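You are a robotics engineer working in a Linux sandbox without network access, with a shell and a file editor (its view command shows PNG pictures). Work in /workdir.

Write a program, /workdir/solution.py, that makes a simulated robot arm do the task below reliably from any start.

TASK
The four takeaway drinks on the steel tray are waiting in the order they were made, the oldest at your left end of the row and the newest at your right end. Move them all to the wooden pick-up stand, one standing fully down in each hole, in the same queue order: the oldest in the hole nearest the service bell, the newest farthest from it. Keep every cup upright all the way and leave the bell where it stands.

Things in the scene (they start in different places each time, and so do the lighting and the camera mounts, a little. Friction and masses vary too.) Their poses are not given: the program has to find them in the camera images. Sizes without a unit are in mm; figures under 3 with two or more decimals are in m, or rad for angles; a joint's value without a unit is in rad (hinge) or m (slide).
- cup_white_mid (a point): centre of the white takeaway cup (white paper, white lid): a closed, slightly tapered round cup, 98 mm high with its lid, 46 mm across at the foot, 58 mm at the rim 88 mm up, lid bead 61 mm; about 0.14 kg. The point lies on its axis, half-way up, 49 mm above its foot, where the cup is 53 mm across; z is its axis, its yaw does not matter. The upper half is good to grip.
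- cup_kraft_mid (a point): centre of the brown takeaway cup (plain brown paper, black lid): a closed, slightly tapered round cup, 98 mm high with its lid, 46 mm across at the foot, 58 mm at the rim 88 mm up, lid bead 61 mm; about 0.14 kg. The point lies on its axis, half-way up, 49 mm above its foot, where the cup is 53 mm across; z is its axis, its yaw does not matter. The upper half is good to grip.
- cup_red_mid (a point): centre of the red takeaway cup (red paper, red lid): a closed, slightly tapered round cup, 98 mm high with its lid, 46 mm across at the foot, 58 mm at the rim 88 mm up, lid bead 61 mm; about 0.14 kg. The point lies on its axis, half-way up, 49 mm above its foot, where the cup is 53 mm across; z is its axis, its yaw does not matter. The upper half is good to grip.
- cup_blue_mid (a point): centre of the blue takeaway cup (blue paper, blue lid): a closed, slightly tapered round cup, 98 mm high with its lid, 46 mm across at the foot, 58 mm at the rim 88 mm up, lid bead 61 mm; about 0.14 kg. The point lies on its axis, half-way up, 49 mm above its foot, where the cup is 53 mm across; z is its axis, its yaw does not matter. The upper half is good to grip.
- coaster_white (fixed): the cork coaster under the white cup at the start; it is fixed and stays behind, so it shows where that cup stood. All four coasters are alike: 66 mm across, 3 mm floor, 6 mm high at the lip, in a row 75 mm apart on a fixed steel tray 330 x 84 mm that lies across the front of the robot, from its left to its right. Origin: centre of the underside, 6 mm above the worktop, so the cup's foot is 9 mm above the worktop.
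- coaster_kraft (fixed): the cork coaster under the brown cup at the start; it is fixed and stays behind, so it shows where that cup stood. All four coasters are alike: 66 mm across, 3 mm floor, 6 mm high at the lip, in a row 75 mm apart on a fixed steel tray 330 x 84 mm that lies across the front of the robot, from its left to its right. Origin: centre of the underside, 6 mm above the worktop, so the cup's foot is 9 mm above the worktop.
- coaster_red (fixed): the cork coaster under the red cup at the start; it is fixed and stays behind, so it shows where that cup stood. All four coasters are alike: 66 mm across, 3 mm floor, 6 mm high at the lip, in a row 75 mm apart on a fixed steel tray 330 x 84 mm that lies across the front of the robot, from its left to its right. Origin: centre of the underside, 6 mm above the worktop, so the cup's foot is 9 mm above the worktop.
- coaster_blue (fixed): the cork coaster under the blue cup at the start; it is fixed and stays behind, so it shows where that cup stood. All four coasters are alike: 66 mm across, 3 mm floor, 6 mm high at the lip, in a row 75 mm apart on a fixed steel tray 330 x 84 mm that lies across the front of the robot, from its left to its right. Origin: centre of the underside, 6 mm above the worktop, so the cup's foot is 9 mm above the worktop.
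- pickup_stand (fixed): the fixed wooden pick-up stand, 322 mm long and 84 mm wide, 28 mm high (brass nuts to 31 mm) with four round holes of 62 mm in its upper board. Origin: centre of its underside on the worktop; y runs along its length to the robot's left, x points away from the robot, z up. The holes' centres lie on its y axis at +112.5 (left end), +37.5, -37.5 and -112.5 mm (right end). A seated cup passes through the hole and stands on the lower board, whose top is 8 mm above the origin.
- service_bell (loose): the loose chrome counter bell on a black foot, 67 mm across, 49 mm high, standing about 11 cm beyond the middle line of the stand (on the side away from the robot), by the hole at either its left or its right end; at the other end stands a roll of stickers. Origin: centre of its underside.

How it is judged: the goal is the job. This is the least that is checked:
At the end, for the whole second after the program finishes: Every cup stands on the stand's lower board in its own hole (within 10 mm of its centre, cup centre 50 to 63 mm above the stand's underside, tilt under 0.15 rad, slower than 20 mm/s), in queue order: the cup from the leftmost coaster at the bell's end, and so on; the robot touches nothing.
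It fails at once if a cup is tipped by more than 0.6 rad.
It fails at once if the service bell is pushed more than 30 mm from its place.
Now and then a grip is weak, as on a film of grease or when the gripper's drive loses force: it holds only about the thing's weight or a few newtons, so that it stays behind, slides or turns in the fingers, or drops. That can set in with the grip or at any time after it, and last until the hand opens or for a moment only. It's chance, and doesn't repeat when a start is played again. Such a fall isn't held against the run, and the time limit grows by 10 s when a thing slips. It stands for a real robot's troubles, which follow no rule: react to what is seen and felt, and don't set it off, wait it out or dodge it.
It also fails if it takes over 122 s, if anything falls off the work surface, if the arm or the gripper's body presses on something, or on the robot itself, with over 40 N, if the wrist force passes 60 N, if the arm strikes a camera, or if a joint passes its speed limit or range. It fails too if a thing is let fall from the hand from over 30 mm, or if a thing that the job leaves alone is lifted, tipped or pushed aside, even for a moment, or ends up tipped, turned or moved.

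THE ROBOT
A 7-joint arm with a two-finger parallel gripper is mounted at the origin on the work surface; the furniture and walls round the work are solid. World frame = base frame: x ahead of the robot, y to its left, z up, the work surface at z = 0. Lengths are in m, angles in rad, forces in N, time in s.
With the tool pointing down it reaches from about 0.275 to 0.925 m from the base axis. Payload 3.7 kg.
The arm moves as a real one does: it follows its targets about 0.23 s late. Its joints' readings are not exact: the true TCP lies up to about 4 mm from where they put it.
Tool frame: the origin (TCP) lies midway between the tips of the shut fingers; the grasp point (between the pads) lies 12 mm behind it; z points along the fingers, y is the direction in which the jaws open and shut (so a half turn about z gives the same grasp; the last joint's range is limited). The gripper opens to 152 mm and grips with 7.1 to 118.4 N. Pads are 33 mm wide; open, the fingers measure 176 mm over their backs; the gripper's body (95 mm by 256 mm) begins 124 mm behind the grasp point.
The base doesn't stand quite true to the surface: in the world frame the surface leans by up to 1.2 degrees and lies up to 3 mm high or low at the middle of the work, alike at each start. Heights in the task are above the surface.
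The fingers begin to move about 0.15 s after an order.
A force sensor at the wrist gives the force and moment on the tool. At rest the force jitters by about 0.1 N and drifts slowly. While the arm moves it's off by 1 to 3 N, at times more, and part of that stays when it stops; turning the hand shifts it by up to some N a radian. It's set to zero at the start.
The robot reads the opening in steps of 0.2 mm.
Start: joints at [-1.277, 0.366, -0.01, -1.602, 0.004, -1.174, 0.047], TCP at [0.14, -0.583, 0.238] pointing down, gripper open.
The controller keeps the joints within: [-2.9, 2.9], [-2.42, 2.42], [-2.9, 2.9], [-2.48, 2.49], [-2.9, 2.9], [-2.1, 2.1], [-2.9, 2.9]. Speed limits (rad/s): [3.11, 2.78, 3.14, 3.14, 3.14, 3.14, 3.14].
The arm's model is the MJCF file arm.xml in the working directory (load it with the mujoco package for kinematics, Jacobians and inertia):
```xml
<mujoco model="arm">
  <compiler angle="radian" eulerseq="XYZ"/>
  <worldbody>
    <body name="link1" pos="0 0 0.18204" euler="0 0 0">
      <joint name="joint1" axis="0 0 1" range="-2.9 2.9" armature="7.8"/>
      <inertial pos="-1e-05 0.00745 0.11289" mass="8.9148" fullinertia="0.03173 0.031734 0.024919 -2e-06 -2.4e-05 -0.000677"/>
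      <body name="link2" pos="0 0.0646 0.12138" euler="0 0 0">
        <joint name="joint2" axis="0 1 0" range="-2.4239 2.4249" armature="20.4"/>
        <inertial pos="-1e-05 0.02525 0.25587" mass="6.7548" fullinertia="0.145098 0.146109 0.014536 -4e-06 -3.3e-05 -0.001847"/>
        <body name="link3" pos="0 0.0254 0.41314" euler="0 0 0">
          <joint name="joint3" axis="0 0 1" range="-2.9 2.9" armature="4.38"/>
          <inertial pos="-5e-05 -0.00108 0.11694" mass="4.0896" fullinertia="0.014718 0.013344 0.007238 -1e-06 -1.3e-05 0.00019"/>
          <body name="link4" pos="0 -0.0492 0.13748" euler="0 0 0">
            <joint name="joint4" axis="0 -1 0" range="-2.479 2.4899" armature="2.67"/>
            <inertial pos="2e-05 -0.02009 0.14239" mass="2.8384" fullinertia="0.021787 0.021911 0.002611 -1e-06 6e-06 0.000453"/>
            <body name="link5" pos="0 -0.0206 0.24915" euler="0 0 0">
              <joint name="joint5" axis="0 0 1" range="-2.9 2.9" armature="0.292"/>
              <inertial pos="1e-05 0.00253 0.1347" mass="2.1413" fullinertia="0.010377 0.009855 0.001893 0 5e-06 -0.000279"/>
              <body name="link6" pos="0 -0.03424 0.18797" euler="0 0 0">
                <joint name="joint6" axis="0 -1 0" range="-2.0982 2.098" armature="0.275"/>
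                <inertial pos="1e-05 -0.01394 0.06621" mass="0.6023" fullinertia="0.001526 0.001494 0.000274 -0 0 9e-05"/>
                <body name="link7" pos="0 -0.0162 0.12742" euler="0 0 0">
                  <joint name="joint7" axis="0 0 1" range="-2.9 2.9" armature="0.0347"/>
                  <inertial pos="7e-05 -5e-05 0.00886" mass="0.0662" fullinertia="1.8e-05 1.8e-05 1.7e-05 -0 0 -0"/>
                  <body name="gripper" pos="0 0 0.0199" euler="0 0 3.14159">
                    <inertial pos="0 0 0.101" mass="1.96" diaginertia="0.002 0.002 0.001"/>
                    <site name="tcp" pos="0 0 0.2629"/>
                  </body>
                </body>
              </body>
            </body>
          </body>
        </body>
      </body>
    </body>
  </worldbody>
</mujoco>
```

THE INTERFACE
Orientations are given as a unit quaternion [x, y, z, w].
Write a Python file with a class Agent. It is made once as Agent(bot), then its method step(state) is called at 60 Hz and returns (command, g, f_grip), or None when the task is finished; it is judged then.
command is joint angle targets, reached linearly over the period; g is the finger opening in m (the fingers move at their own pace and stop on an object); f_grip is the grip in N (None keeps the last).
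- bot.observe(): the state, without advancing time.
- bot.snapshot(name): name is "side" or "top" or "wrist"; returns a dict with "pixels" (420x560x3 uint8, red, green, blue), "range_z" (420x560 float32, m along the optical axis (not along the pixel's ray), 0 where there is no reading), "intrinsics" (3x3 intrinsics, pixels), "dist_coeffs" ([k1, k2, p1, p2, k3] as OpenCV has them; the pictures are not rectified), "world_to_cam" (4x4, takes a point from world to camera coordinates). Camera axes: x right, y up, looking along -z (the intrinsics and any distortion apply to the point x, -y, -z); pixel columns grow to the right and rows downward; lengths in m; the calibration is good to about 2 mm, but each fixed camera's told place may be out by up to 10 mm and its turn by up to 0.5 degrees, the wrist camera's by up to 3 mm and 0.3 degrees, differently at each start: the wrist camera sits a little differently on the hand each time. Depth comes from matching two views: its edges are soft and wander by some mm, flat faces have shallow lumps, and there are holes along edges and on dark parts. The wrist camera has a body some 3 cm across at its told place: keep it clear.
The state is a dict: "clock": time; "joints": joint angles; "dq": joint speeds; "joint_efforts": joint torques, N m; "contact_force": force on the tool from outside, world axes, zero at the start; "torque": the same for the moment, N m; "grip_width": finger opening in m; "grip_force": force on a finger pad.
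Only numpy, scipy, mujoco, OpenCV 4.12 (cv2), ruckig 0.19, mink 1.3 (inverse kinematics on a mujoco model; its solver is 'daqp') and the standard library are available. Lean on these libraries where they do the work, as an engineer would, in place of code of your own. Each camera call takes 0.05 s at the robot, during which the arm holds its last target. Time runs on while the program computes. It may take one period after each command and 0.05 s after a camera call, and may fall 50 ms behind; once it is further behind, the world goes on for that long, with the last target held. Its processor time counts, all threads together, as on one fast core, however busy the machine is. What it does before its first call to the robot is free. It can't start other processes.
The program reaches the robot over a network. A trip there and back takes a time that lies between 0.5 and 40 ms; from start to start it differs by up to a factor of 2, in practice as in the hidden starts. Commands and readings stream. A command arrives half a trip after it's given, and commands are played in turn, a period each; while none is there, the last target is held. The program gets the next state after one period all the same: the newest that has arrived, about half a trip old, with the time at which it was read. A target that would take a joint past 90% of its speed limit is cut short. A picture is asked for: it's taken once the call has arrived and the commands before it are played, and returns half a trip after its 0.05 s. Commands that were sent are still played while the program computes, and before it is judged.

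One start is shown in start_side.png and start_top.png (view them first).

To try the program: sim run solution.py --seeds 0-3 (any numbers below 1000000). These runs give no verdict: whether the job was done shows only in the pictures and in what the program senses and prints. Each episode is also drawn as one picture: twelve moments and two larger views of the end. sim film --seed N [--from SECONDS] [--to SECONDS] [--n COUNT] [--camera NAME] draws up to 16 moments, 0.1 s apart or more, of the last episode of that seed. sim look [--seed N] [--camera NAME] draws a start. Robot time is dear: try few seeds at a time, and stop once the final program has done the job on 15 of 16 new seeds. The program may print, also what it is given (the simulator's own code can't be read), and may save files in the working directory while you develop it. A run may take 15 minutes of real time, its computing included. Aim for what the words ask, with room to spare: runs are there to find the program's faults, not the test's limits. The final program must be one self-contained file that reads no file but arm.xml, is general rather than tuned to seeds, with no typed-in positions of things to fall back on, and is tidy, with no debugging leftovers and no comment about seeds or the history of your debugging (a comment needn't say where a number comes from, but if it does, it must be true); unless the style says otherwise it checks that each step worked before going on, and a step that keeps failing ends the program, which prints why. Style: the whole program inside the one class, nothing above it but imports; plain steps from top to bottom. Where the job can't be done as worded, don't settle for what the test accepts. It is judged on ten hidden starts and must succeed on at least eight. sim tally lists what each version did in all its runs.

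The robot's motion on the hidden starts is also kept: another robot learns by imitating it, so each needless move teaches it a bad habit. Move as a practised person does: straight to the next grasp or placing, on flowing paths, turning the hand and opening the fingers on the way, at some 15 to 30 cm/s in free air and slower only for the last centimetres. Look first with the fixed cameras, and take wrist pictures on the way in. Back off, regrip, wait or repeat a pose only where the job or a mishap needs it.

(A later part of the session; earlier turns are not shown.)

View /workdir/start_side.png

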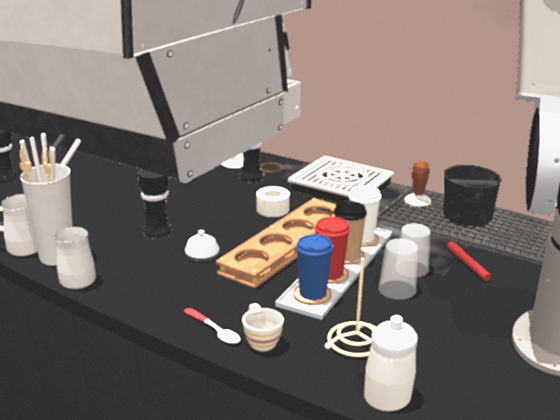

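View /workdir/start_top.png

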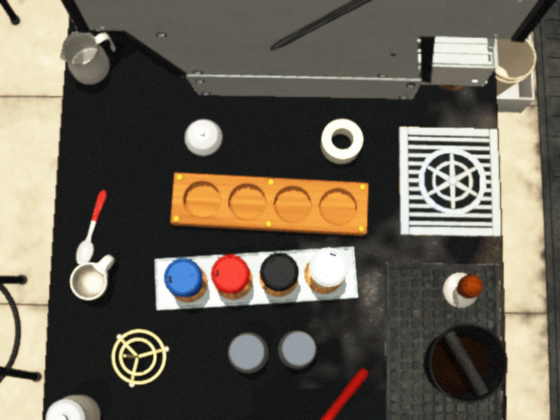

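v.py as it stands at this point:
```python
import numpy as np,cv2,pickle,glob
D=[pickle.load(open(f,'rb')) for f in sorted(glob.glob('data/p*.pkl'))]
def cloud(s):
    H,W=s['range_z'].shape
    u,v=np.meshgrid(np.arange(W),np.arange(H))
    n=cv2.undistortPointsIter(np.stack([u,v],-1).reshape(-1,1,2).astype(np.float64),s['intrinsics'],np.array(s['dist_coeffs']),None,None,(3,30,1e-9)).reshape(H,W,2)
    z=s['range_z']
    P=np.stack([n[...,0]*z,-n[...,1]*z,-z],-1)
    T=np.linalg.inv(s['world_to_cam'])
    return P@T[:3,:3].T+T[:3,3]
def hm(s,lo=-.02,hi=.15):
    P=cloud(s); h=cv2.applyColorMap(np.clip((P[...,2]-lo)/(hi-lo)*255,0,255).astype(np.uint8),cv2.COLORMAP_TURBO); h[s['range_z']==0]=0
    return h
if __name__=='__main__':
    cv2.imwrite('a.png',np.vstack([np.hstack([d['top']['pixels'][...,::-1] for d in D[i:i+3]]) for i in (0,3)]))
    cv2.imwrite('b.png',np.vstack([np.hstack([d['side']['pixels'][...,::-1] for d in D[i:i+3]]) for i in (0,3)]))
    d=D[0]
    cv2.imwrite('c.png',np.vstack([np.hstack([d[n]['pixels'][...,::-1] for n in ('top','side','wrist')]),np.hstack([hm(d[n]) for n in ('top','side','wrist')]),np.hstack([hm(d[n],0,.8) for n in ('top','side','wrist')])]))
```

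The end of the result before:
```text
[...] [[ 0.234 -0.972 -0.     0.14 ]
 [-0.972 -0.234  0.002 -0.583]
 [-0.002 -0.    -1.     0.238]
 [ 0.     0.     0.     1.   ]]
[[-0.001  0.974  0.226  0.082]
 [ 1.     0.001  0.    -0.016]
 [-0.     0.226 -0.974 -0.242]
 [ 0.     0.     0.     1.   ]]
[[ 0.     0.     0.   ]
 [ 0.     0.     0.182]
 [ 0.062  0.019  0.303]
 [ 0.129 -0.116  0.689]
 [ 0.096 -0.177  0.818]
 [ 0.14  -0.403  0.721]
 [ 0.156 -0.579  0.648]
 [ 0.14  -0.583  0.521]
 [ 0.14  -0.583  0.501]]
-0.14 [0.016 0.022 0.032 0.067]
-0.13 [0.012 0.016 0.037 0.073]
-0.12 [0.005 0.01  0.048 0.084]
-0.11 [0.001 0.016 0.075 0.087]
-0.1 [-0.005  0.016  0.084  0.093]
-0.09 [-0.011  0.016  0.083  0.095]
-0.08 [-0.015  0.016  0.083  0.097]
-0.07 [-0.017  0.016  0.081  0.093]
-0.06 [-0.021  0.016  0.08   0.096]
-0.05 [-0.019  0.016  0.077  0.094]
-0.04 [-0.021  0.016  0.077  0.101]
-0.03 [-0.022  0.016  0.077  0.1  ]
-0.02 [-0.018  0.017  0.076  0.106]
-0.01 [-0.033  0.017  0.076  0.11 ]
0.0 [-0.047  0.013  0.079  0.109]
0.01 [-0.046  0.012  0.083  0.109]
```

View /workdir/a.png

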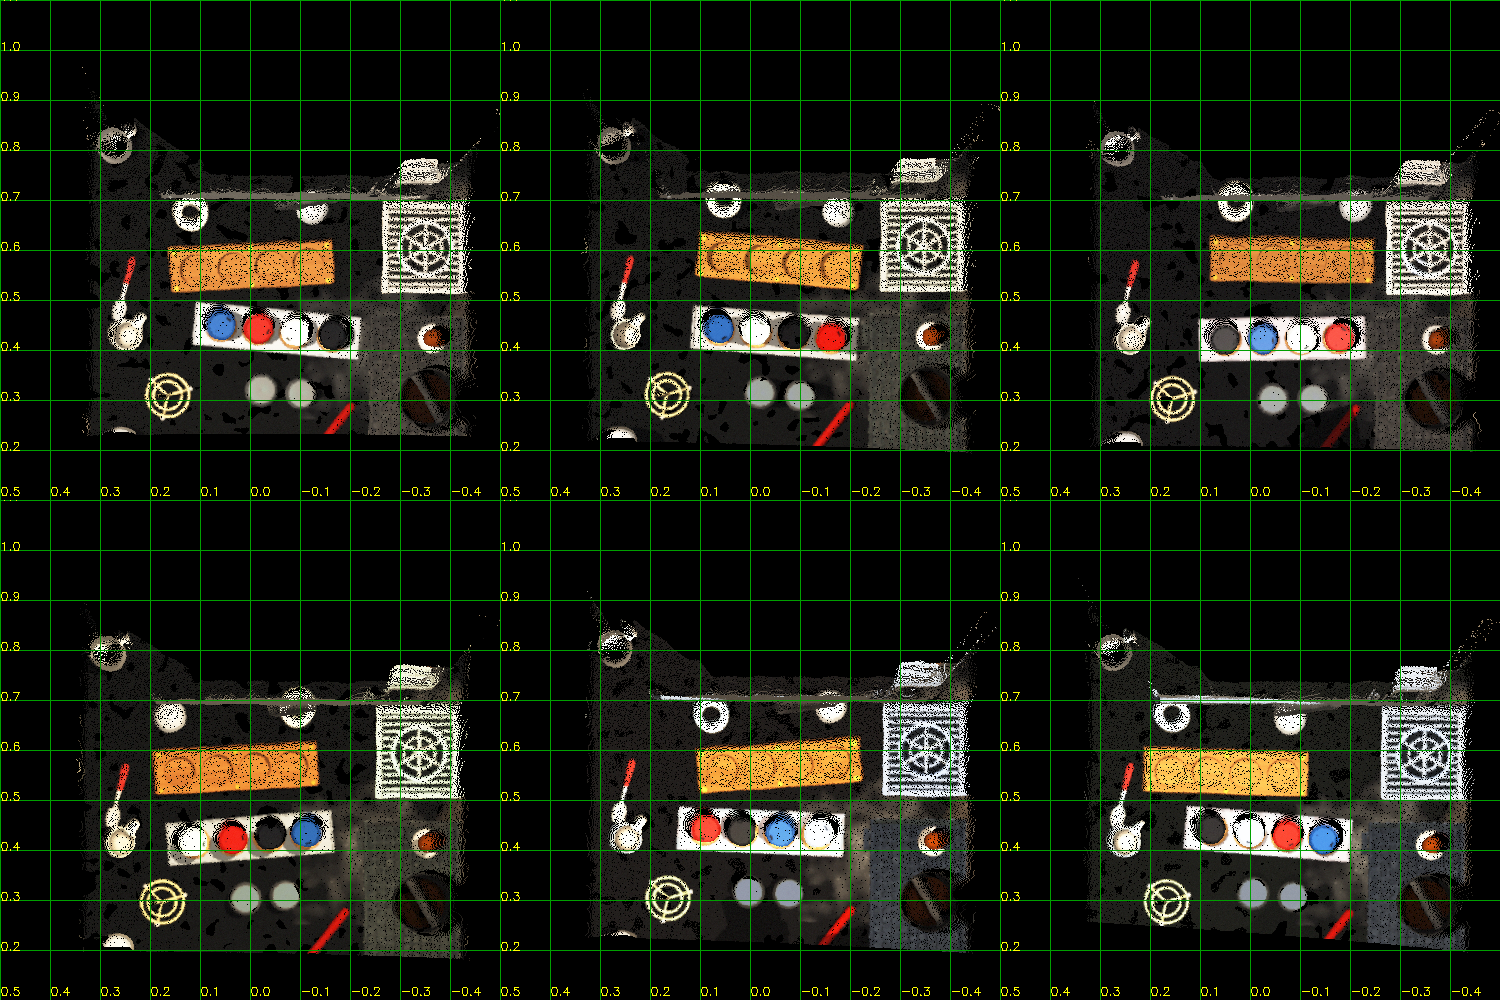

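```bash
cd /workdir; cat > clr.py <<'E'
import numpy as np
from scipy.spatial.transform import Rotation as Ro
def R(h,t): return Ro.from_euler('ZY',[h,-t]).as_matrix()@np.diag([1,-1,-1])
def box(x,y,z,n=12): return np.stack(np.meshgrid(np.linspace(*x,n),np.linspace(*y,4),np.linspace(*z,60)),-1).reshape(-1,3)
def cupd(P,c):
    z=P[:,2];r=np.where(z>86,30.5,23+6*z/88);d=np.hypot(P[:,0]-c[0],P[:,1]-c[1])-r
    return np.hypot(np.maximum(d,0),np.maximum(z-98,0)).min()
g=60
for t in (0,20,25,30,35,40):
  for h in (90,75,65,60,55,50,45):
    r=R(np.radians(h),np.radians(t))
    body=box((-47.5,47.5),(-128,128),(-250,-124))@r.T+[0,0,g]
    out=[]
    for w in (57,76):
        F=np.vstack([box((-16.5,16.5),(s*w/2,s*(w/2+12)),(-30,12)) for s in(1,-1)]+[box((-18,18),(s*(w/2+3),s*(w/2+20)),(-124,-30)) for s in (1,-1)])@r.T+[0,0,g]
        out+=[cupd(F,(0,75)),cupd(F,(0,-75))]
    print(t,h,'reach x %.0f low %.0f'%(body[:,0].max(),body[:,2].min()),'clear left/right closed, open',np.round(out))
from v import *
for d in D[:2]:
    P=cloud(d['side']);k=(np.hypot(P[...,0]-.31,P[...,1]-.17)<.04)&(d['side']['range_z']>0);print(np.sort(P[k][:,2])[-5:])
E
python clr.py; sim look --seed 0 --camera nope
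```

```text
0 90 reach x 128 low 184 clear left/right closed, open [35. 35. 39. 39.]
0 75 reach x 136 low 184 clear left/right closed, open [25. 25. 28. 28.]
0 65 reach x 136 low 184 clear left/right closed, open [19. 19. 20. 20.]
0 60 reach x 135 low 184 clear left/right closed, open [16. 16. 17. 17.]
0 55 reach x 132 low 184 clear left/right closed, open [13. 13. 13. 13.]
0 50 reach x 129 low 184 clear left/right closed, open [9. 9. 9. 9.]
0 45 reach x 124 low 184 clear left/right closed, open [5. 5. 5. 5.]
20 90 reach x 128 low 160 clear left/right closed, open [36. 21. 40. 27.]
20 75 reach x 124 low 160 clear left/right closed, open [27. 10. 29. 14.]
20 65 reach x 117 low 160 clear left/right closed, open [22.  4. 22.  5.]
20 60 reach x 112 low 160 clear left/right closed, open [19.  1. 19.  2.]
20 55 reach x 106 low 160 clear left/right closed, open [15.  0. 15.  0.]
20 50 reach x 99 low 160 clear left/right closed, open [12.  0. 11.  0.]
20 45 reach x 92 low 160 clear left/right closed, open [9. 0. 7. 0.]
25 90 reach x 128 low 152 clear left/right closed, open [35. 17. 40. 24.]
25 75 reach x 121 low 152 clear left/right closed, open [26.  6. 29. 10.]
25 65 reach x 112 low 152 clear left/right closed, open [21.  0. 22.  1.]
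25 60 reach x 106 low 152 clear left/right closed, open [18.  0. 18.  0.]
25 55 reach x 99 low 152 clear left/right closed, open [15.  0. 15.  0.]
25 50 reach x 92 low 152 clear left/right closed, open [11.  0. 11.  0.]
25 45 reach x 84 low 152 clear left/right closed, open [8. 0. 6. 0.]
30 90 reach x 128 low 144 clear left/right closed, open [35. 14. 40. 21.]
30 75 reach x 118 low 144 clear left/right closed, open [26.  1. 28.  6.]
30 65 reach x 107 low 144 clear left/right closed, open [21.  0. 21.  0.]
30 60 reach x 100 low 144 clear left/right closed, open [18.  0. 18.  0.]
30 55 reach x 93 low 144 clear left/right closed, open [14.  0. 14.  0.]
30 50 reach x 85 low 144 clear left/right closed, open [11.  0. 10.  0.]
30 45 reach x 76 low 144 clear left/right closed, open [8. 0. 6. 0.]
35 90 reach x 128 low 134 clear left/right closed, open [35. 10. 39. 17.]
35 75 reach x 115 low 134 clear left/right closed, open [26.  0. 28.  2.]
35 65 reach x 102 low 134 clear left/right closed, open [21.  0. 21.  0.]
35 60 reach x 95 low 134 clear left/right closed, open [17.  0. 17.  0.]
35 55 reach x 86 low 134 clear left/right closed, open [14.  0. 14.  0.]
35 50 reach x 77 low 134 clear left/right closed, open [11.  0. 10.  0.]
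35 45 reach x 68 low 134 clear left/right closed, open [8. 0. 6. 0.]
40 90 reach x 128 low 124 clear left/right closed, open [34.  6. 39. 14.]
40 75 reach x 112 low 124 clear left/right closed, open [26.  0. 28.  0.]
40 65 reach x 98 low 124 clear left/right closed, open [20.  0. 21.  0.]
40 60 reach x 89 low 124 clear left/right closed, open [17.  0. 17.  0.]
40 55 reach x 80 low 124 clear left/right closed, open [14.  0. 14.  0.]
40 50 reach x 70 low 124 clear left/right closed, open [11.  0. 10.  0.]
40 45 reach x 60 low 124 clear left/right closed, open [8. 0. 6. 0.]
[0.05294597 0.05417184 0.05424429 0.0575152  0.06603937]
[0.05948384 0.05979234 0.06037748 0.06142014 0.06621104]
refused: cameras: side, top, wrist
```

```bash
cd /workdir; mkdir -p rec; cat > skel.py <<'E'
import itertools, pickle, time
import cv2, mink, mujoco, numpy as np, ruckig
from scipy.spatial.transform import Rotation

class Agent:
    DT=1/60
    def __init__(self,bot):
        self.bot=bot
        self.model=mujoco.MjModel.from_xml_path('arm.xml')
        self.arm=mink.Configuration(self.model)
        self.tool=mink.FrameTask('tcp','site',1.0,0.5)
        self.post=mink.PostureTask(self.model,cost=[0,0,2e-2,0,0,0,0])
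        self.post.set_target(np.zeros(7))
        self.lim=[mink.ConfigurationLimit(self.model)]
        self.strokes=[];self.g=.152;self.rays={};self.log=[];self.pics=[]
        self.job=self.run()
    def step(self,s):
        self.s=s
        try: next(self.job)
        except StopIteration:
            pickle.dump((self.log,self.pics),open(f'rec/s{int(time.time()*1000)%1000000}.pkl','wb'));return None
        for k in self.strokes:k[2]+=self.DT
        p=self.goal-sum((d*(1-t.at_time(min(a,t.duration))[0][0]) for d,t,a in self.strokes),np.zeros(5))
        R=Rotation.from_euler('ZY',[p[3],-p[4]]).as_matrix()@np.diag([1,-1,-1])
        self.tool.set_target(mink.SE3.from_rotation_and_translation(mink.SO3.from_matrix(R),p[:3]+.012*R[:,2]))
        for _ in range(2):
            self.arm.integrate_inplace(mink.solve_ik(self.arm,[self.tool,self.post],self.DT,'daqp',damping=1e-5,limits=self.lim),self.DT)
        self.log.append((s,p,self.arm.q.copy()))
        return self.arm.q.copy(),self.g,20.
    def stroke(self,goal,v):
        d=np.array(goal)-self.goal;L=max(np.linalg.norm(d[:3]),.17*np.abs(d[3:]).max(),1e-4)
        i=ruckig.InputParameter(1);i.target_position=[1.];i.max_velocity=[v/L];i.max_acceleration=[.8/L];i.max_jerk=[5/L]
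        t=ruckig.Trajectory(1);ruckig.Ruckig(1).calculate(i,t)
        self.strokes.append([d,t,0.]);self.goal=np.array(goal,float);return t.duration
    def wait(self,t):
        for _ in range(round(t*60)):yield
    def snap(self,n,tag):
        p=self.bot.snapshot(n);self.pics.append((tag,n,p,self.s,self.bot.observe()));return p
    def cloud(self,s):
        H,W=s['range_z'].shape
        u,v=np.meshgrid(np.arange(W),np.arange(H))
        n=cv2.undistortPoints(np.stack([u,v],-1).reshape(-1,1,2).astype(np.float32),s['intrinsics'],np.array(s['dist_coeffs'])).reshape(H,W,2)
        z=s['range_z'];T=np.linalg.inv(s['world_to_cam'])
        return np.stack([n[...,0]*z,-n[...,1]*z,-z],-1)@T[:3,:3].T+T[:3,3]
    def run(self):
        self.arm.update(self.s['joints']);T=self.arm.get_transform_frame_to_world('tcp','site');R=T.rotation().as_matrix()
        self.goal=np.r_[T.translation()-.012*R[:,2],np.arctan2(R[1,0],R[0,0]),0]
        s=self.snap('top','top');P=self.cloud(s)
        m=((P[...,2]>.09)&(P[...,2]<.135)&(P[...,0]>.37)&(P[...,0]<.52)&(abs(P[...,1])<.25)&(s['range_z']>0)).astype(np.uint8)
        n,l,st,_=cv2.connectedComponentsWithStats(m)
        C=sorted([P[l==i].mean(0) for i in range(1,n) if st[i,4]>600],key=lambda c:c[1]);print(np.round(C,3))
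        c=C[0]
        t=self.stroke([c[0],c[1]-.12,.22,np.radians(70),np.radians(30)],.25)
        yield from self.wait(t-.3)
        self.snap('wrist','moving')
        yield from self.wait(1.)
        self.snap('wrist','look');self.snap('side','look')
        t=self.stroke([c[0],c[1],.18,np.radians(90),np.radians(30)],.25)
        yield from self.wait(t-.1);self.snap('wrist','moving2');self.g=.09
        yield from self.wait(.8)
        self.snap('wrist','pre');self.snap('side','pre');self.snap('top','pre')
        c=C[3]
        t=self.stroke([c[0],c[1],.16,np.radians(90),np.radians(30)],.25)
        yield from self.wait(t/2);self.snap('wrist','fast');self.g=.057
        yield from self.wait(t/2+.8)
        self.snap('wrist','pre4');self.snap('side','pre4')
E
sim run skel.py --seeds 0-1; ls rec pics
```

```text
seed 0: ran (8.63 s)
  peaks (forces smoothed over 0.04 s; joint_speed as a share of its limit): {'wrist_N': 2.2, 'joint_speed': 0.52}
  printed:
    [[ 0.428 -0.165  0.106]
     [ 0.436 -0.09   0.106]
     [ 0.441 -0.016  0.107]
     [ 0.447  0.058  0.108]]
seed 1: ran (8.72 s)
  peaks (forces smoothed over 0.04 s; joint_speed as a share of its limit): {'wrist_N': 2.2, 'joint_speed': 0.49}
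  printed:
    [[ 0.431 -0.112  0.099]
     [ 0.426 -0.039  0.1  ]
     [ 0.419  0.034  0.102]
     [ 0.414  0.112  0.102]]
seed 0 drawn, picture: /workdir/pics/film_8_0.png
seed 1 drawn, picture: /workdir/pics/film_8_1.png
2 run
pics:
film_8_0.png
film_8_1.png

rec:
s798741.pkl
s799244.pkl
```

```bash
cd /workdir; cat > v3.py <<'E'
from v import *
import mujoco
np.set_printoptions(precision=4,suppress=True,linewidth=200)
log,pics=pickle.load(open(sorted(glob.glob('rec/s*'))[0],'rb'))
W=[p for p in pics if p[1]=='wrist']
cv2.imwrite('a.png',np.vstack([np.hstack([p[2]['pixels'][...,::-1] for p in W[i:i+3]]) for i in (0,3)]))
cv2.imwrite('b.png',np.vstack([np.hstack([hm(p[2],-.01,.12) for p in W[i:i+3]]) for i in (0,3)]))
cv2.imwrite('c.png',np.hstack([p[2]['pixels'][...,::-1] for p in pics[1:] if p[1]!='wrist'][1:]))
m=mujoco.MjModel.from_xml_path('arm.xml');dd=mujoco.MjData(m)
def fk(q):
    dd.qpos[:]=q;mujoco.mj_kinematics(m,dd);return dd.site_xpos[0]-.012*dd.site_xmat[0].reshape(3,3)[:,2]
for s,p,q in log[::8]: print(round(s['clock'],3),p[:3],fk(s['joints']),s['contact_force'].round(1),round(s['grip_width'],3),q.round(2))
for p in pics: print(p[0],p[1],p[3]['clock'],p[4]['clock'])
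E
python v3.py
```

View /workdir/a.png

View /workdir/b.png

View /workdir/pics/film_8_0.png

```text
0.0 [ 0.1402 -0.5829  0.2498] [ 0.1402 -0.5829  0.2498] [0. 0. 0.] 0.152 [-1.28  0.36 -0.   -1.61  0.   -1.17  0.05]
0.183 [ 0.142  -0.581   0.2496] [ 0.1401 -0.5829  0.2498] [ 0.   0.1 -0. ] 0.152 [-1.28  0.36  0.   -1.61 -0.   -1.17  0.04]
0.317 [ 0.1517 -0.571   0.2486] [ 0.1424 -0.5824  0.249 ] [-0.  -0.9  0.5] 0.152 [-1.26  0.34  0.   -1.65  0.   -1.13 -0.03]
0.45 [ 0.1701 -0.5519  0.2467] [ 0.1443 -0.5778  0.2467] [-0.9 -1.   0.3] 0.152 [-1.23  0.29  0.   -1.71  0.01 -1.08 -0.16]
0.583 [ 0.1921 -0.5291  0.2444] [ 0.153  -0.5664  0.2458] [-3.1 -0.6 -1. ] 0.152 [-1.19  0.25  0.   -1.78  0.03 -1.02 -0.33]
0.717 [ 0.2142 -0.5062  0.2421] [ 0.1696 -0.5486  0.2449] [-2.1 -1.  -0.4] 0.152 [-1.16  0.21  0.   -1.84  0.08 -0.97 -0.52]
0.85 [ 0.2362 -0.4834  0.2398] [ 0.1913 -0.5269  0.2434] [-0.5 -1.4  0.1] 0.152 [-1.14  0.18  0.   -1.88  0.13 -0.94 -0.73]
0.983 [ 0.2583 -0.4605  0.2375] [ 0.2135 -0.5043  0.2414] [-2.2 -0.8 -1.6] 0.152 [-1.12  0.17  0.   -1.91  0.2  -0.93 -0.95]
1.117 [ 0.2804 -0.4377  0.2353] [ 0.2355 -0.4814  0.2391] [-2.6  0.7 -0.4] 0.152 [-1.11  0.16  0.   -1.92  0.27 -0.94 -1.17]
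1.25 [ 0.3024 -0.4148  0.233 ] [ 0.2574 -0.4587  0.2366] [-2.6  0.3 -0.3] 0.152 [-1.1   0.17  0.   -1.92  0.34 -0.97 -1.39]
1.383 [ 0.3245 -0.392   0.2307] [ 0.2802 -0.4392  0.2349] [-1.1  0.7 -0.6] 0.152 [-1.08  0.19  0.   -1.9   0.39 -1.01 -1.59]
1.517 [ 0.3466 -0.3691  0.2284] [ 0.3014 -0.4153  0.2349] [-1.4 -0.2  0.4] 0.152 [-1.06  0.23  0.   -1.88  0.43 -1.07 -1.77]
1.65 [ 0.3686 -0.3462  0.2261] [ 0.3214 -0.3889  0.2305] [-2.3  0.2  0.3] 0.152 [-1.02  0.27  0.   -1.84  0.46 -1.14 -1.93]
1.783 [ 0.3907 -0.3234  0.2238] [ 0.3436 -0.3668  0.228 ] [-4.6 -0.9 -1.1] 0.152 [-0.98  0.32  0.   -1.79  0.47 -1.21 -2.07]
1.917 [ 0.4111 -0.3023  0.2217] [ 0.366  -0.3446  0.2258] [-1.1 -2.1 -0.2] 0.152 [-0.93  0.38  0.   -1.73  0.47 -1.29 -2.19]
2.1 [ 0.4239 -0.289   0.2204] [ 0.3948 -0.3164  0.2223] [-1.  -2.2 -0.2] 0.152 [-0.89  0.41  0.   -1.69  0.46 -1.33 -2.25]
2.233 [ 0.4278 -0.285   0.22  ] [ 0.4084 -0.3022  0.2207] [-1.4 -1.7 -0.6] 0.152 [-0.88  0.42  0.   -1.68  0.46 -1.35 -2.27]
2.367 [ 0.4279 -0.2848  0.22  ] [ 0.4178 -0.293   0.2201] [-1.6 -2.4 -1.7] 0.152 [-0.88  0.43  0.   -1.68  0.46 -1.35 -2.27]
2.5 [ 0.4279 -0.2848  0.22  ] [ 0.4228 -0.2887  0.2202] [-1.4 -2.7 -1.4] 0.152 [-0.88  0.43 -0.   -1.68  0.46 -1.35 -2.27]
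2.633 [ 0.4279 -0.2848  0.22  ] [ 0.4251 -0.287   0.2202] [-1.7 -2.9 -0.9] 0.152 [-0.88  0.43 -0.   -1.68  0.46 -1.35 -2.27]
2.767 [ 0.4279 -0.2848  0.22  ] [ 0.4268 -0.2856  0.2202] [-0.9 -1.8 -1.4] 0.152 [-0.88  0.43 -0.   -1.68  0.46 -1.35 -2.27]
2.9 [ 0.4279 -0.2848  0.22  ] [ 0.4275 -0.2851  0.2201] [-1.4 -2.9 -0.9] 0.152 [-0.88  0.43  0.   -1.68  0.46 -1.35 -2.27]
3.142 [ 0.4279 -0.2848  0.22  ] [ 0.4279 -0.2848  0.22  ] [-1.3 -2.7 -1.1] 0.152 [-0.88  0.43  0.   -1.68  0.46 -1.35 -2.27]
3.275 [ 0.4279 -0.2812  0.2188] [ 0.428  -0.2847  0.22  ] [-1.4 -2.6 -1.1] 0.152 [-0.87  0.42  0.   -1.68  0.46 -1.35 -2.28]
3.408 [ 0.4279 -0.2657  0.2136] [ 0.4286 -0.2838  0.22  ] [-2.7 -3.3 -0.8] 0.152 [-0.85  0.42  0.   -1.7   0.45 -1.34 -2.3 ]
3.542 [ 0.4279 -0.2381  0.2044] [ 0.4312 -0.2769  0.2192] [-0.6 -5.4 -1.3] 0.152 [-0.8   0.42  0.   -1.73  0.44 -1.33 -2.34]
3.675 [ 0.4279 -0.2067  0.1939] [ 0.431  -0.2554  0.2115] [-2.8 -4.3 -0.7] 0.152 [-0.74  0.42  0.   -1.76  0.43 -1.31 -2.38]
3.808 [ 0.4279 -0.1806  0.1853] [ 0.4306 -0.2276  0.2013] [-0.7 -3.5 -1.6] 0.152 [-0.69  0.42  0.   -1.78  0.43 -1.3  -2.41]
3.942 [ 0.4279 -0.1673  0.1808] [ 0.4308 -0.1992  0.1921] [-1.6 -1.5 -2.6] 0.152 [-0.66  0.42  0.   -1.8   0.42 -1.29 -2.42]
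4.125 [ 0.4279 -0.1648  0.18  ] [ 0.43   -0.1731  0.1834] [-0.7 -2.9 -1.6] 0.152 [-0.66  0.42  0.   -1.8   0.42 -1.29 -2.43]
4.258 [ 0.4279 -0.1648  0.18  ] [ 0.4289 -0.1668  0.1806] [-0.5 -3.1 -0.9] 0.147 [-0.66  0.42  0.   -1.8   0.42 -1.29 -2.43]
4.392 [ 0.4279 -0.1648  0.18  ] [ 0.4283 -0.1654  0.1795] [-1.6 -2.8 -1.5] 0.12 [-0.66  0.42 -0.   -1.8   0.42 -1.29 -2.43]
4.525 [ 0.4279 -0.1648  0.18  ] [ 0.4279 -0.1651  0.1791] [-1.2 -2.9 -1. ] 0.094 [-0.66  0.42 -0.   -1.8   0.42 -1.29 -2.43]
4.658 [ 0.4279 -0.1648  0.18  ] [ 0.4277 -0.165   0.1789] [-1.3 -3.2 -0.9] 0.09 [-0.66  0.42 -0.   -1.8   0.42 -1.29 -2.43]
4.792 [ 0.4279 -0.1648  0.18  ] [ 0.4278 -0.1649  0.1793] [-1.4 -3.2 -1.1] 0.09 [-0.66  0.42  0.   -1.8   0.42 -1.29 -2.43]
5.075 [ 0.428  -0.1644  0.18  ] [ 0.428  -0.1648  0.1801] [-1.2 -3.1 -1.2] 0.09 [-0.66  0.42  0.   -1.8   0.42 -1.29 -2.43]
5.208 [ 0.4286 -0.1566  0.1793] [ 0.4279 -0.1645  0.18  ] [-1.3 -3.7 -1. ] 0.09 [-0.65  0.42  0.   -1.81  0.43 -1.28 -2.42]
5.342 [ 0.4305 -0.1351  0.1773] [ 0.4277 -0.1619  0.179 ] [-1.3 -3.9 -0.7] 0.09 [-0.61  0.4   0.   -1.84  0.44 -1.25 -2.4 ]
5.475 [ 0.4332 -0.1035  0.1745] [ 0.4276 -0.1505  0.1775] [-1.6 -4.6 -0.7] 0.09 [-0.56  0.38  0.   -1.88  0.47 -1.22 -2.37]
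5.608 [ 0.436  -0.0705  0.1715] [ 0.4308 -0.1256  0.1759] [-1.  -3.  -0.4] 0.09 [-0.51  0.36  0.   -1.92  0.49 -1.18 -2.34]
5.792 [ 0.4388 -0.0374  0.1686] [ 0.4347 -0.0837  0.1727] [-0.4 -2.8 -0.4] 0.09 [-0.45  0.35  0.   -1.95  0.52 -1.15 -2.31]
5.925 [ 0.4416 -0.0043  0.1656] [ 0.4368 -0.0575  0.1705] [-0.4 -3.5  0.6] 0.087 [-0.38  0.33  0.   -1.98  0.54 -1.11 -2.27]
6.058 [0.4444 0.0274 0.1627] [ 0.4395 -0.0287  0.1677] [-0.4 -3.1 -1. ] 0.063 [-0.32  0.32  0.   -2.    0.57 -1.08 -2.23]
6.192 [0.4462 0.0492 0.1608] [0.4421 0.0025 0.165 ] [-1.4 -3.7 -0.5] 0.057 [-0.28  0.32  0.   -2.01  0.59 -1.05 -2.21]
6.325 [0.4469 0.0573 0.16  ] [0.444  0.0301 0.1627] [-2.  -2.5  0.3] 0.057 [-0.26  0.32  0.   -2.02  0.59 -1.04 -2.2 ]
6.458 [0.447  0.0578 0.16  ] [0.4453 0.0479 0.1613] [-1.3 -1.8 -1.3] 0.057 [-0.26  0.32  0.   -2.02  0.59 -1.04 -2.2 ]
6.592 [0.447  0.0578 0.16  ] [0.4462 0.0549 0.1604] [-1.3 -2.5 -1.3] 0.057 [-0.26  0.32  0.   -2.02  0.59 -1.04 -2.2 ]
6.725 [0.447  0.0578 0.16  ] [0.4468 0.0567 0.1601] [-0.9 -2.6 -0.9] 0.057 [-0.26  0.32  0.   -2.02  0.59 -1.04 -2.2 ]
6.858 [0.447  0.0578 0.16  ] [0.447  0.0571 0.16  ] [-1.5 -2.7 -1. ] 0.057 [-0.26  0.32  0.   -2.02  0.59 -1.04 -2.2 ]
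6.992 [0.447  0.0578 0.16  ] [0.447  0.0573 0.16  ] [-1.3 -2.7 -0.9] 0.057 [-0.26  0.32  0.   -2.02  0.59 -1.04 -2.2 ]
7.125 [0.447  0.0578 0.16  ] [0.447  0.0576 0.16  ] [-1.6 -2.8 -0.9] 0.057 [-0.26  0.32  0.   -2.02  0.59 -1.04 -2.2 ]
top top 0.0 0.05
moving wrist 1.9667 2.0167
look wrist 3.0167 3.0667
look side 3.0167 3.125
moving2 wrist 4.0083 4.0583
pre wrist 4.8583 4.9083
pre side 4.8583 4.9583
pre top 4.8583 5.0083
fast wrist 5.6917 5.7417
pre4 wrist 7.225 7.275
pre4 side 7.225 7.3333
```

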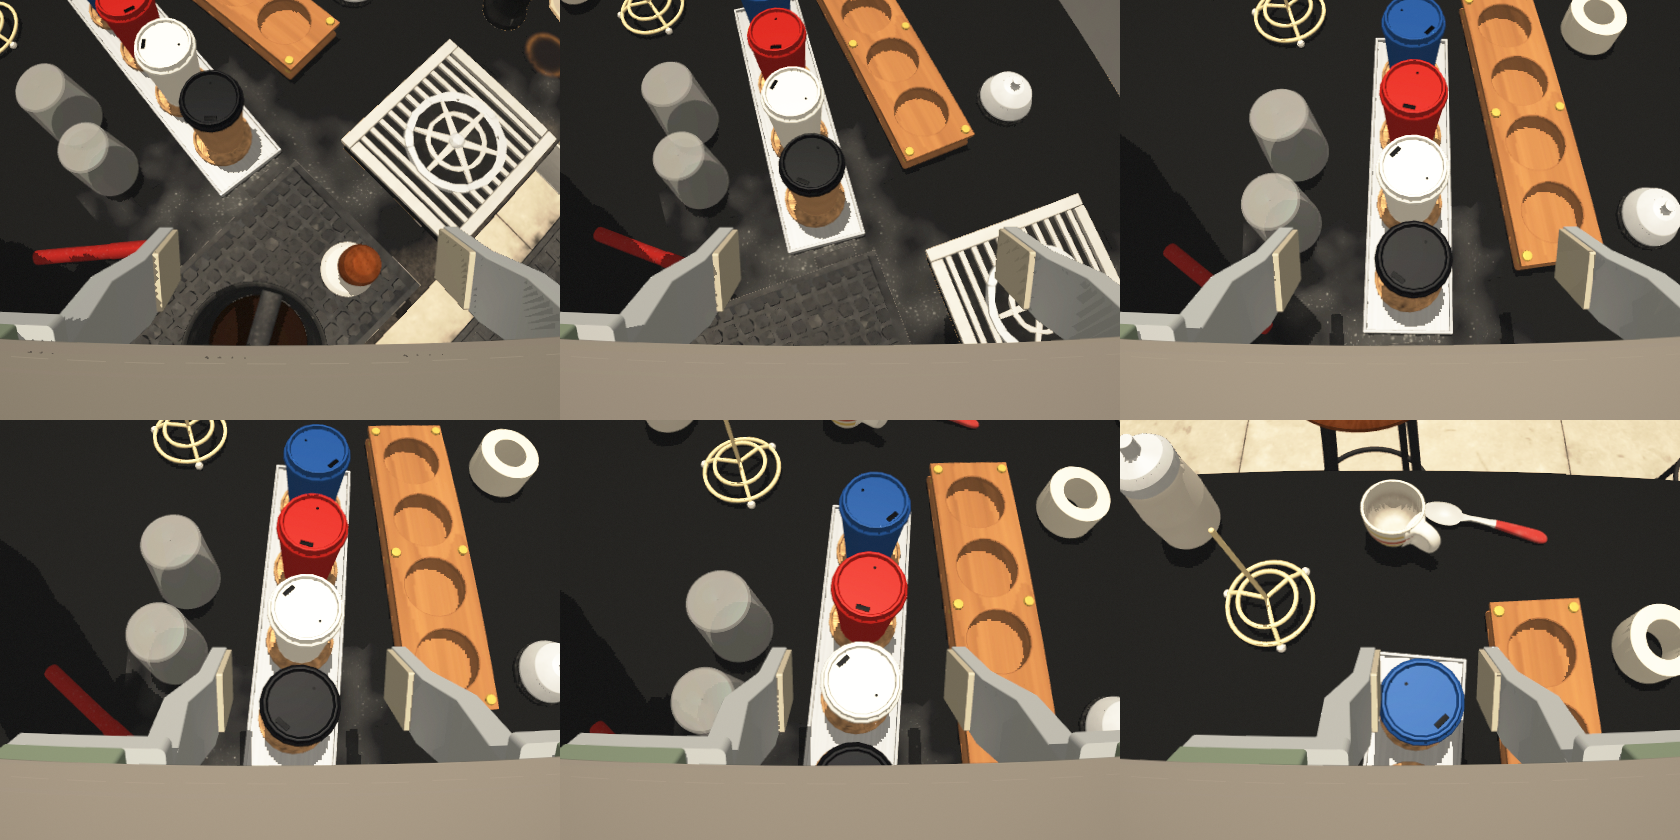

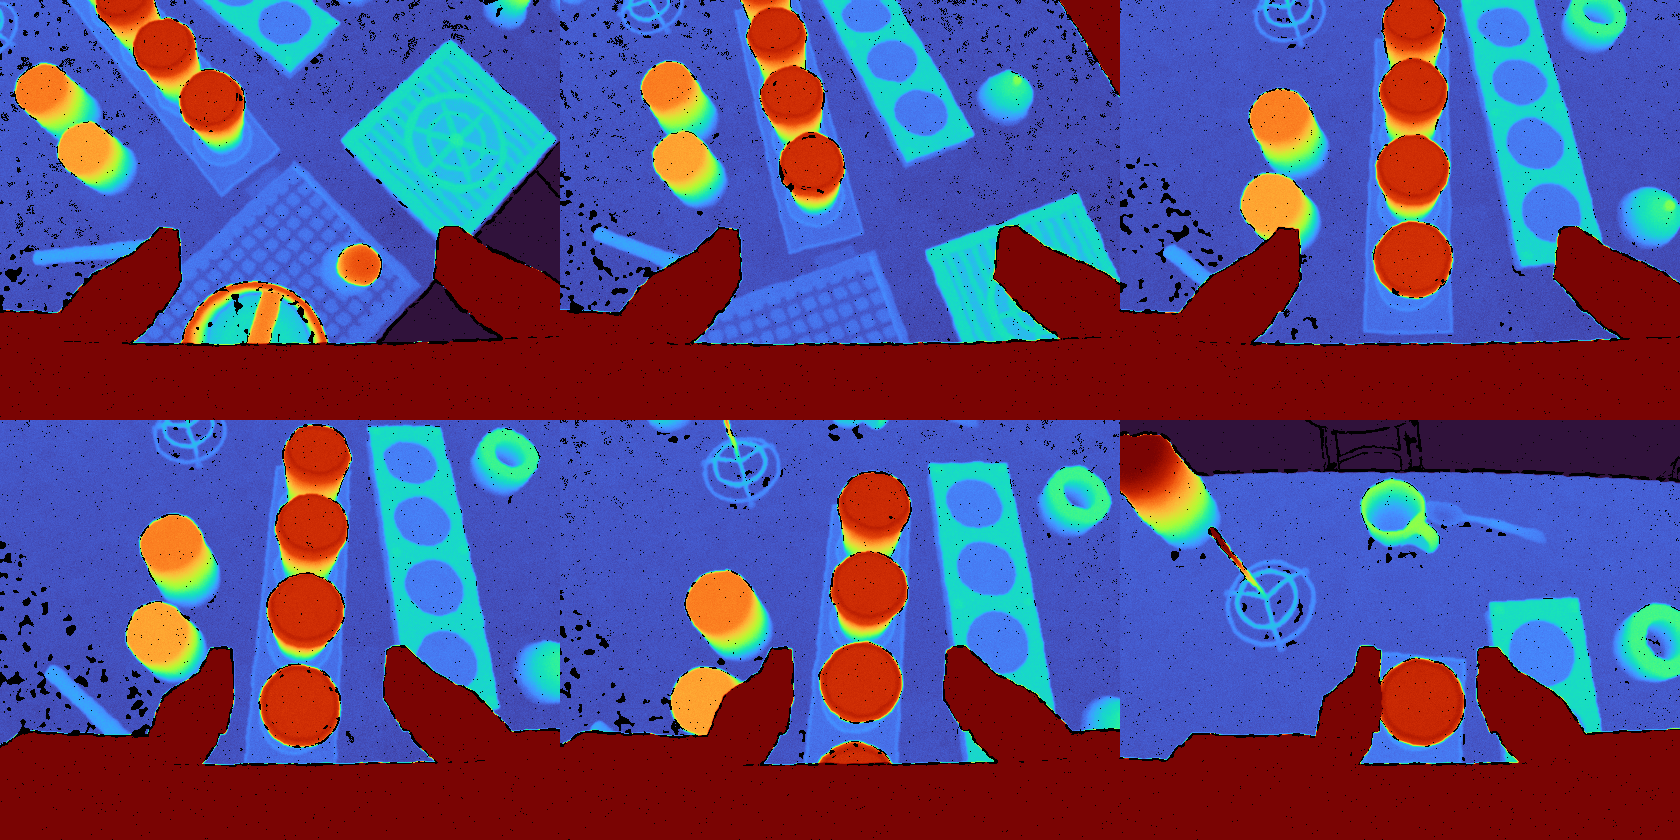

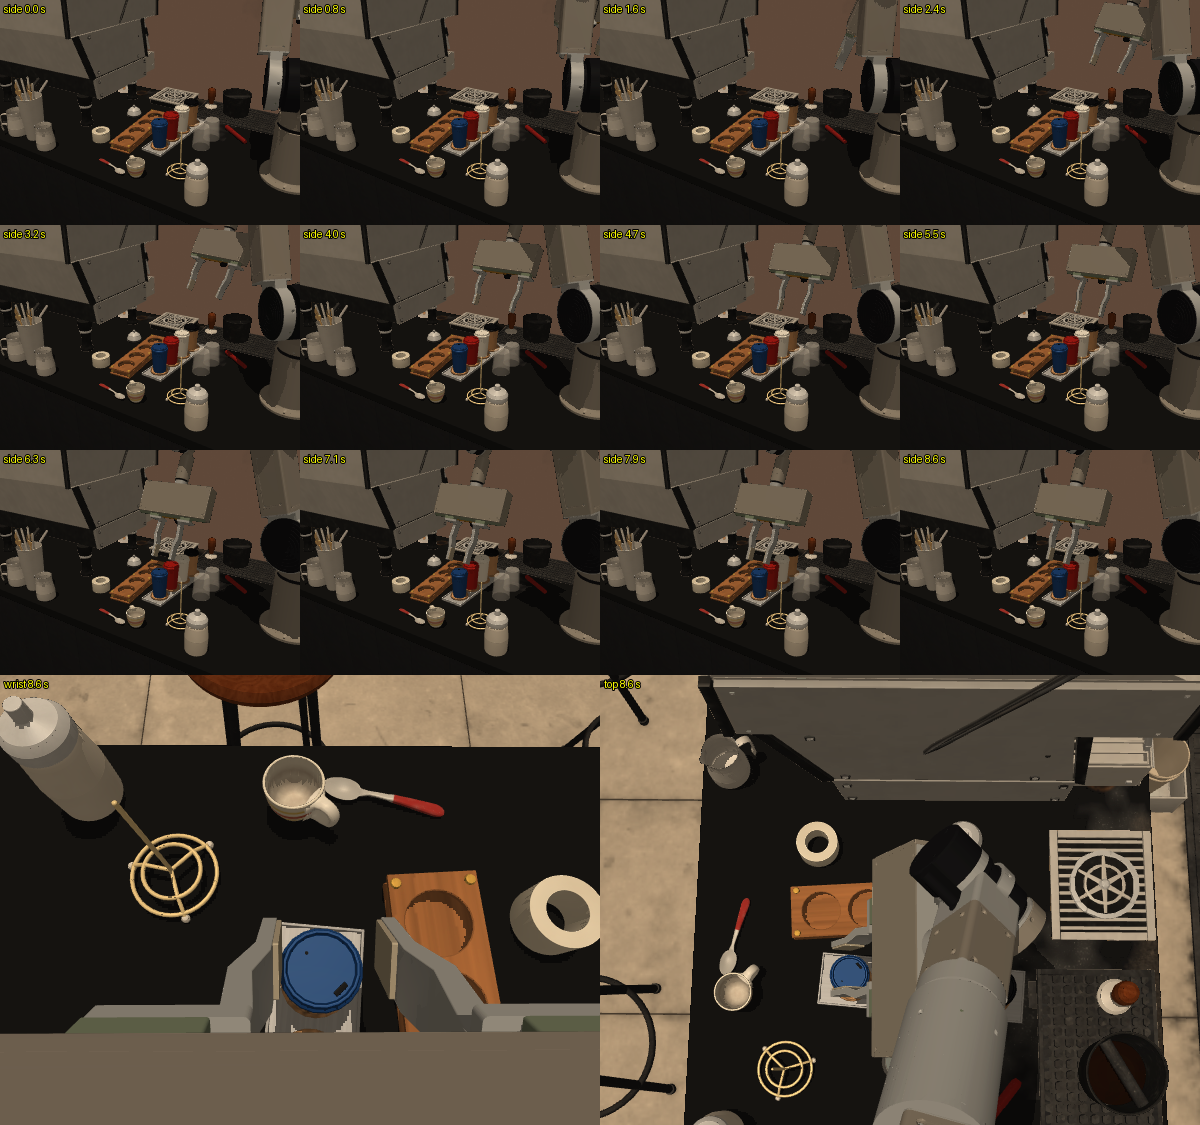

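```bash
cd /workdir; cat > v4.py <<'E'
from v import *
import mujoco
from scipy.optimize import least_squares
np.set_printoptions(precision=1,suppress=True,linewidth=200)
m=mujoco.MjModel.from_xml_path('arm.xml');dd=mujoco.MjData(m)
for f in sorted(glob.glob('rec/s*')):
  log,pics=pickle.load(open(f,'rb'))
  W=[p for p in pics if p[1]=='wrist']
  g=log[-1][1]; g0=[l for l in log if abs(l[1][2]-.18)<1e-6][-1][1]
  for p in W:
    P=cloud(p[2])[p[2]['range_z']>0];out=[]
    for c in np.linspace(g0[:2],g[:2],4):
        for _ in range(4):
            Q=P[(np.hypot(*(P[:,:2]-c).T)<.036)&(P[:,2]>.085)&(P[:,2]<.125)]
            if len(Q)<500:break
            top=np.median(Q[np.hypot(*(Q[:,:2]-c).T)<.02,2]);Q=Q[Q[:,2]>top-.006];c=Q[:,:2].mean(0)
        else: out.append(np.r_[c,top]*1000);continue
        out.append(np.zeros(3))
    print(p[0].ljust(8),*out)
  r=np.hypot(*(P[:,:2]-c).T)
  print([(i,round(np.median(P[(r>i/1e3)&(r<i/1e3+.002)&(P[:,2]>.08)&(P[:,2]<.12),2])*1000,1)) for i in range(0,31,2)])
p=W[3];dd.qpos[:]=p[4]['joints'];mujoco.mj_kinematics(m,dd)
Pt=(cloud(p[2])[p[2]['range_z']>0]-dd.site_xpos[0])@dd.site_xmat[0].reshape(3,3)*1000
im=np.full((640,1400,3),255,np.uint8)
for x,y,z in Pt[(Pt[:,2]<10)&(Pt[:,2]>-150)&(abs(Pt[:,1])<120)]:
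    im[int(600+z*4),int(500+y*4)]=0
    if y>0 and abs(x)<45: im[int(600+z*4),int(1200+x*4)]=0
for z in range(-140,1,20): im[600+z*4,:]=(0,200,0);cv2.putText(im,str(z),(0,600+z*4),0,.5,0)
for y in range(-100,101,10): im[:,500+y*4]=(0,200,0);cv2.putText(im,str(y),(500+y*4,630),0,.35,0)
cv2.imwrite('a.png',im)
E
python v4.py
```

View /workdir/a.png

```text
moving   [ 424.7 -172.4  105. ] [429.8 -99.5 105.8] [428.4 -42.1 105.3] [0. 0. 0.]
look     [ 426.1 -171.8  104.6] [431.  -99.3 105. ] [438.1 -25.5 105.6] [0. 0. 0.]
moving2  [ 426.1 -170.4  104.6] [431.7 -98.2 104.9] [438.9 -25.1 105.4] [444.8  47.1 106. ]
pre      [ 426.5 -170.3  104.6] [431.8 -97.8 105. ] [438.5 -24.8 105.3] [445.1  48.2 105.9]
fast     [ 430.1 -116.8  105.2] [431.9 -96.7 105.2] [438.8 -24.2 105.5] [444.9  49.5 106. ]
pre4     [0. 0. 0.] [0. 0. 0.] [0. 0. 0.] [445.5  52.2 106.6]
[(0, np.float64(106.6)), (2, np.float64(106.5)), (4, np.float64(106.6)), (6, np.float64(106.7)), (8, np.float64(106.6)), (10, np.float64(106.6)), (12, np.float64(106.6)), (14, np.float64(106.6)), (16, np.float64(106.6)), (18, np.float64(106.7)), (20, np.float64(106.7)), (22, np.float64(107.1)), (24, np.float64(109.1)), (26, np.float64(107.8)), (28, np.float64(102.6)), (30, np.float64(96.6))]
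moving   [ 438.1 -130.2  105.5] [432.5 -58.6 106. ] [422.2   8.7 106.3] [0. 0. 0.]
look     [ 438.1 -130.2  105.2] [433.3 -58.6 105.4] [427.6  15.1 106.1] [0. 0. 0.]
moving2  [ 438.3 -128.8  105.2] [432.9 -57.9 105.7] [427.9  15.5 106.1] [422.1  93.  106.5]
pre      [ 438.6 -128.7  105.4] [433.  -57.7 105.7] [427.9  15.8 106.1] [422.3  93.1 106.4]
fast     [0. 0. 0.] [432.7 -56.3 105.8] [427.2  16.5 106.2] [422.1  93.7 106.7]
pre4     [0. 0. 0.] [0. 0. 0.] [0. 0. 0.] [421.2  96.8 107.3]
[(0, np.float64(107.7)), (2, np.float64(107.6)), (4, np.float64(107.4)), (6, np.float64(107.3)), (8, np.float64(107.3)), (10, np.float64(107.3)), (12, np.float64(107.2)), (14, np.float64(107.2)), (16, np.float64(107.2)), (18, np.float64(107.2)), (20, np.float64(107.2)), (22, np.float64(107.5)), (24, np.float64(109.6)), (26, np.float64(108.0)), (28, np.float64(102.4)), (30, np.float64(95.1))]
```

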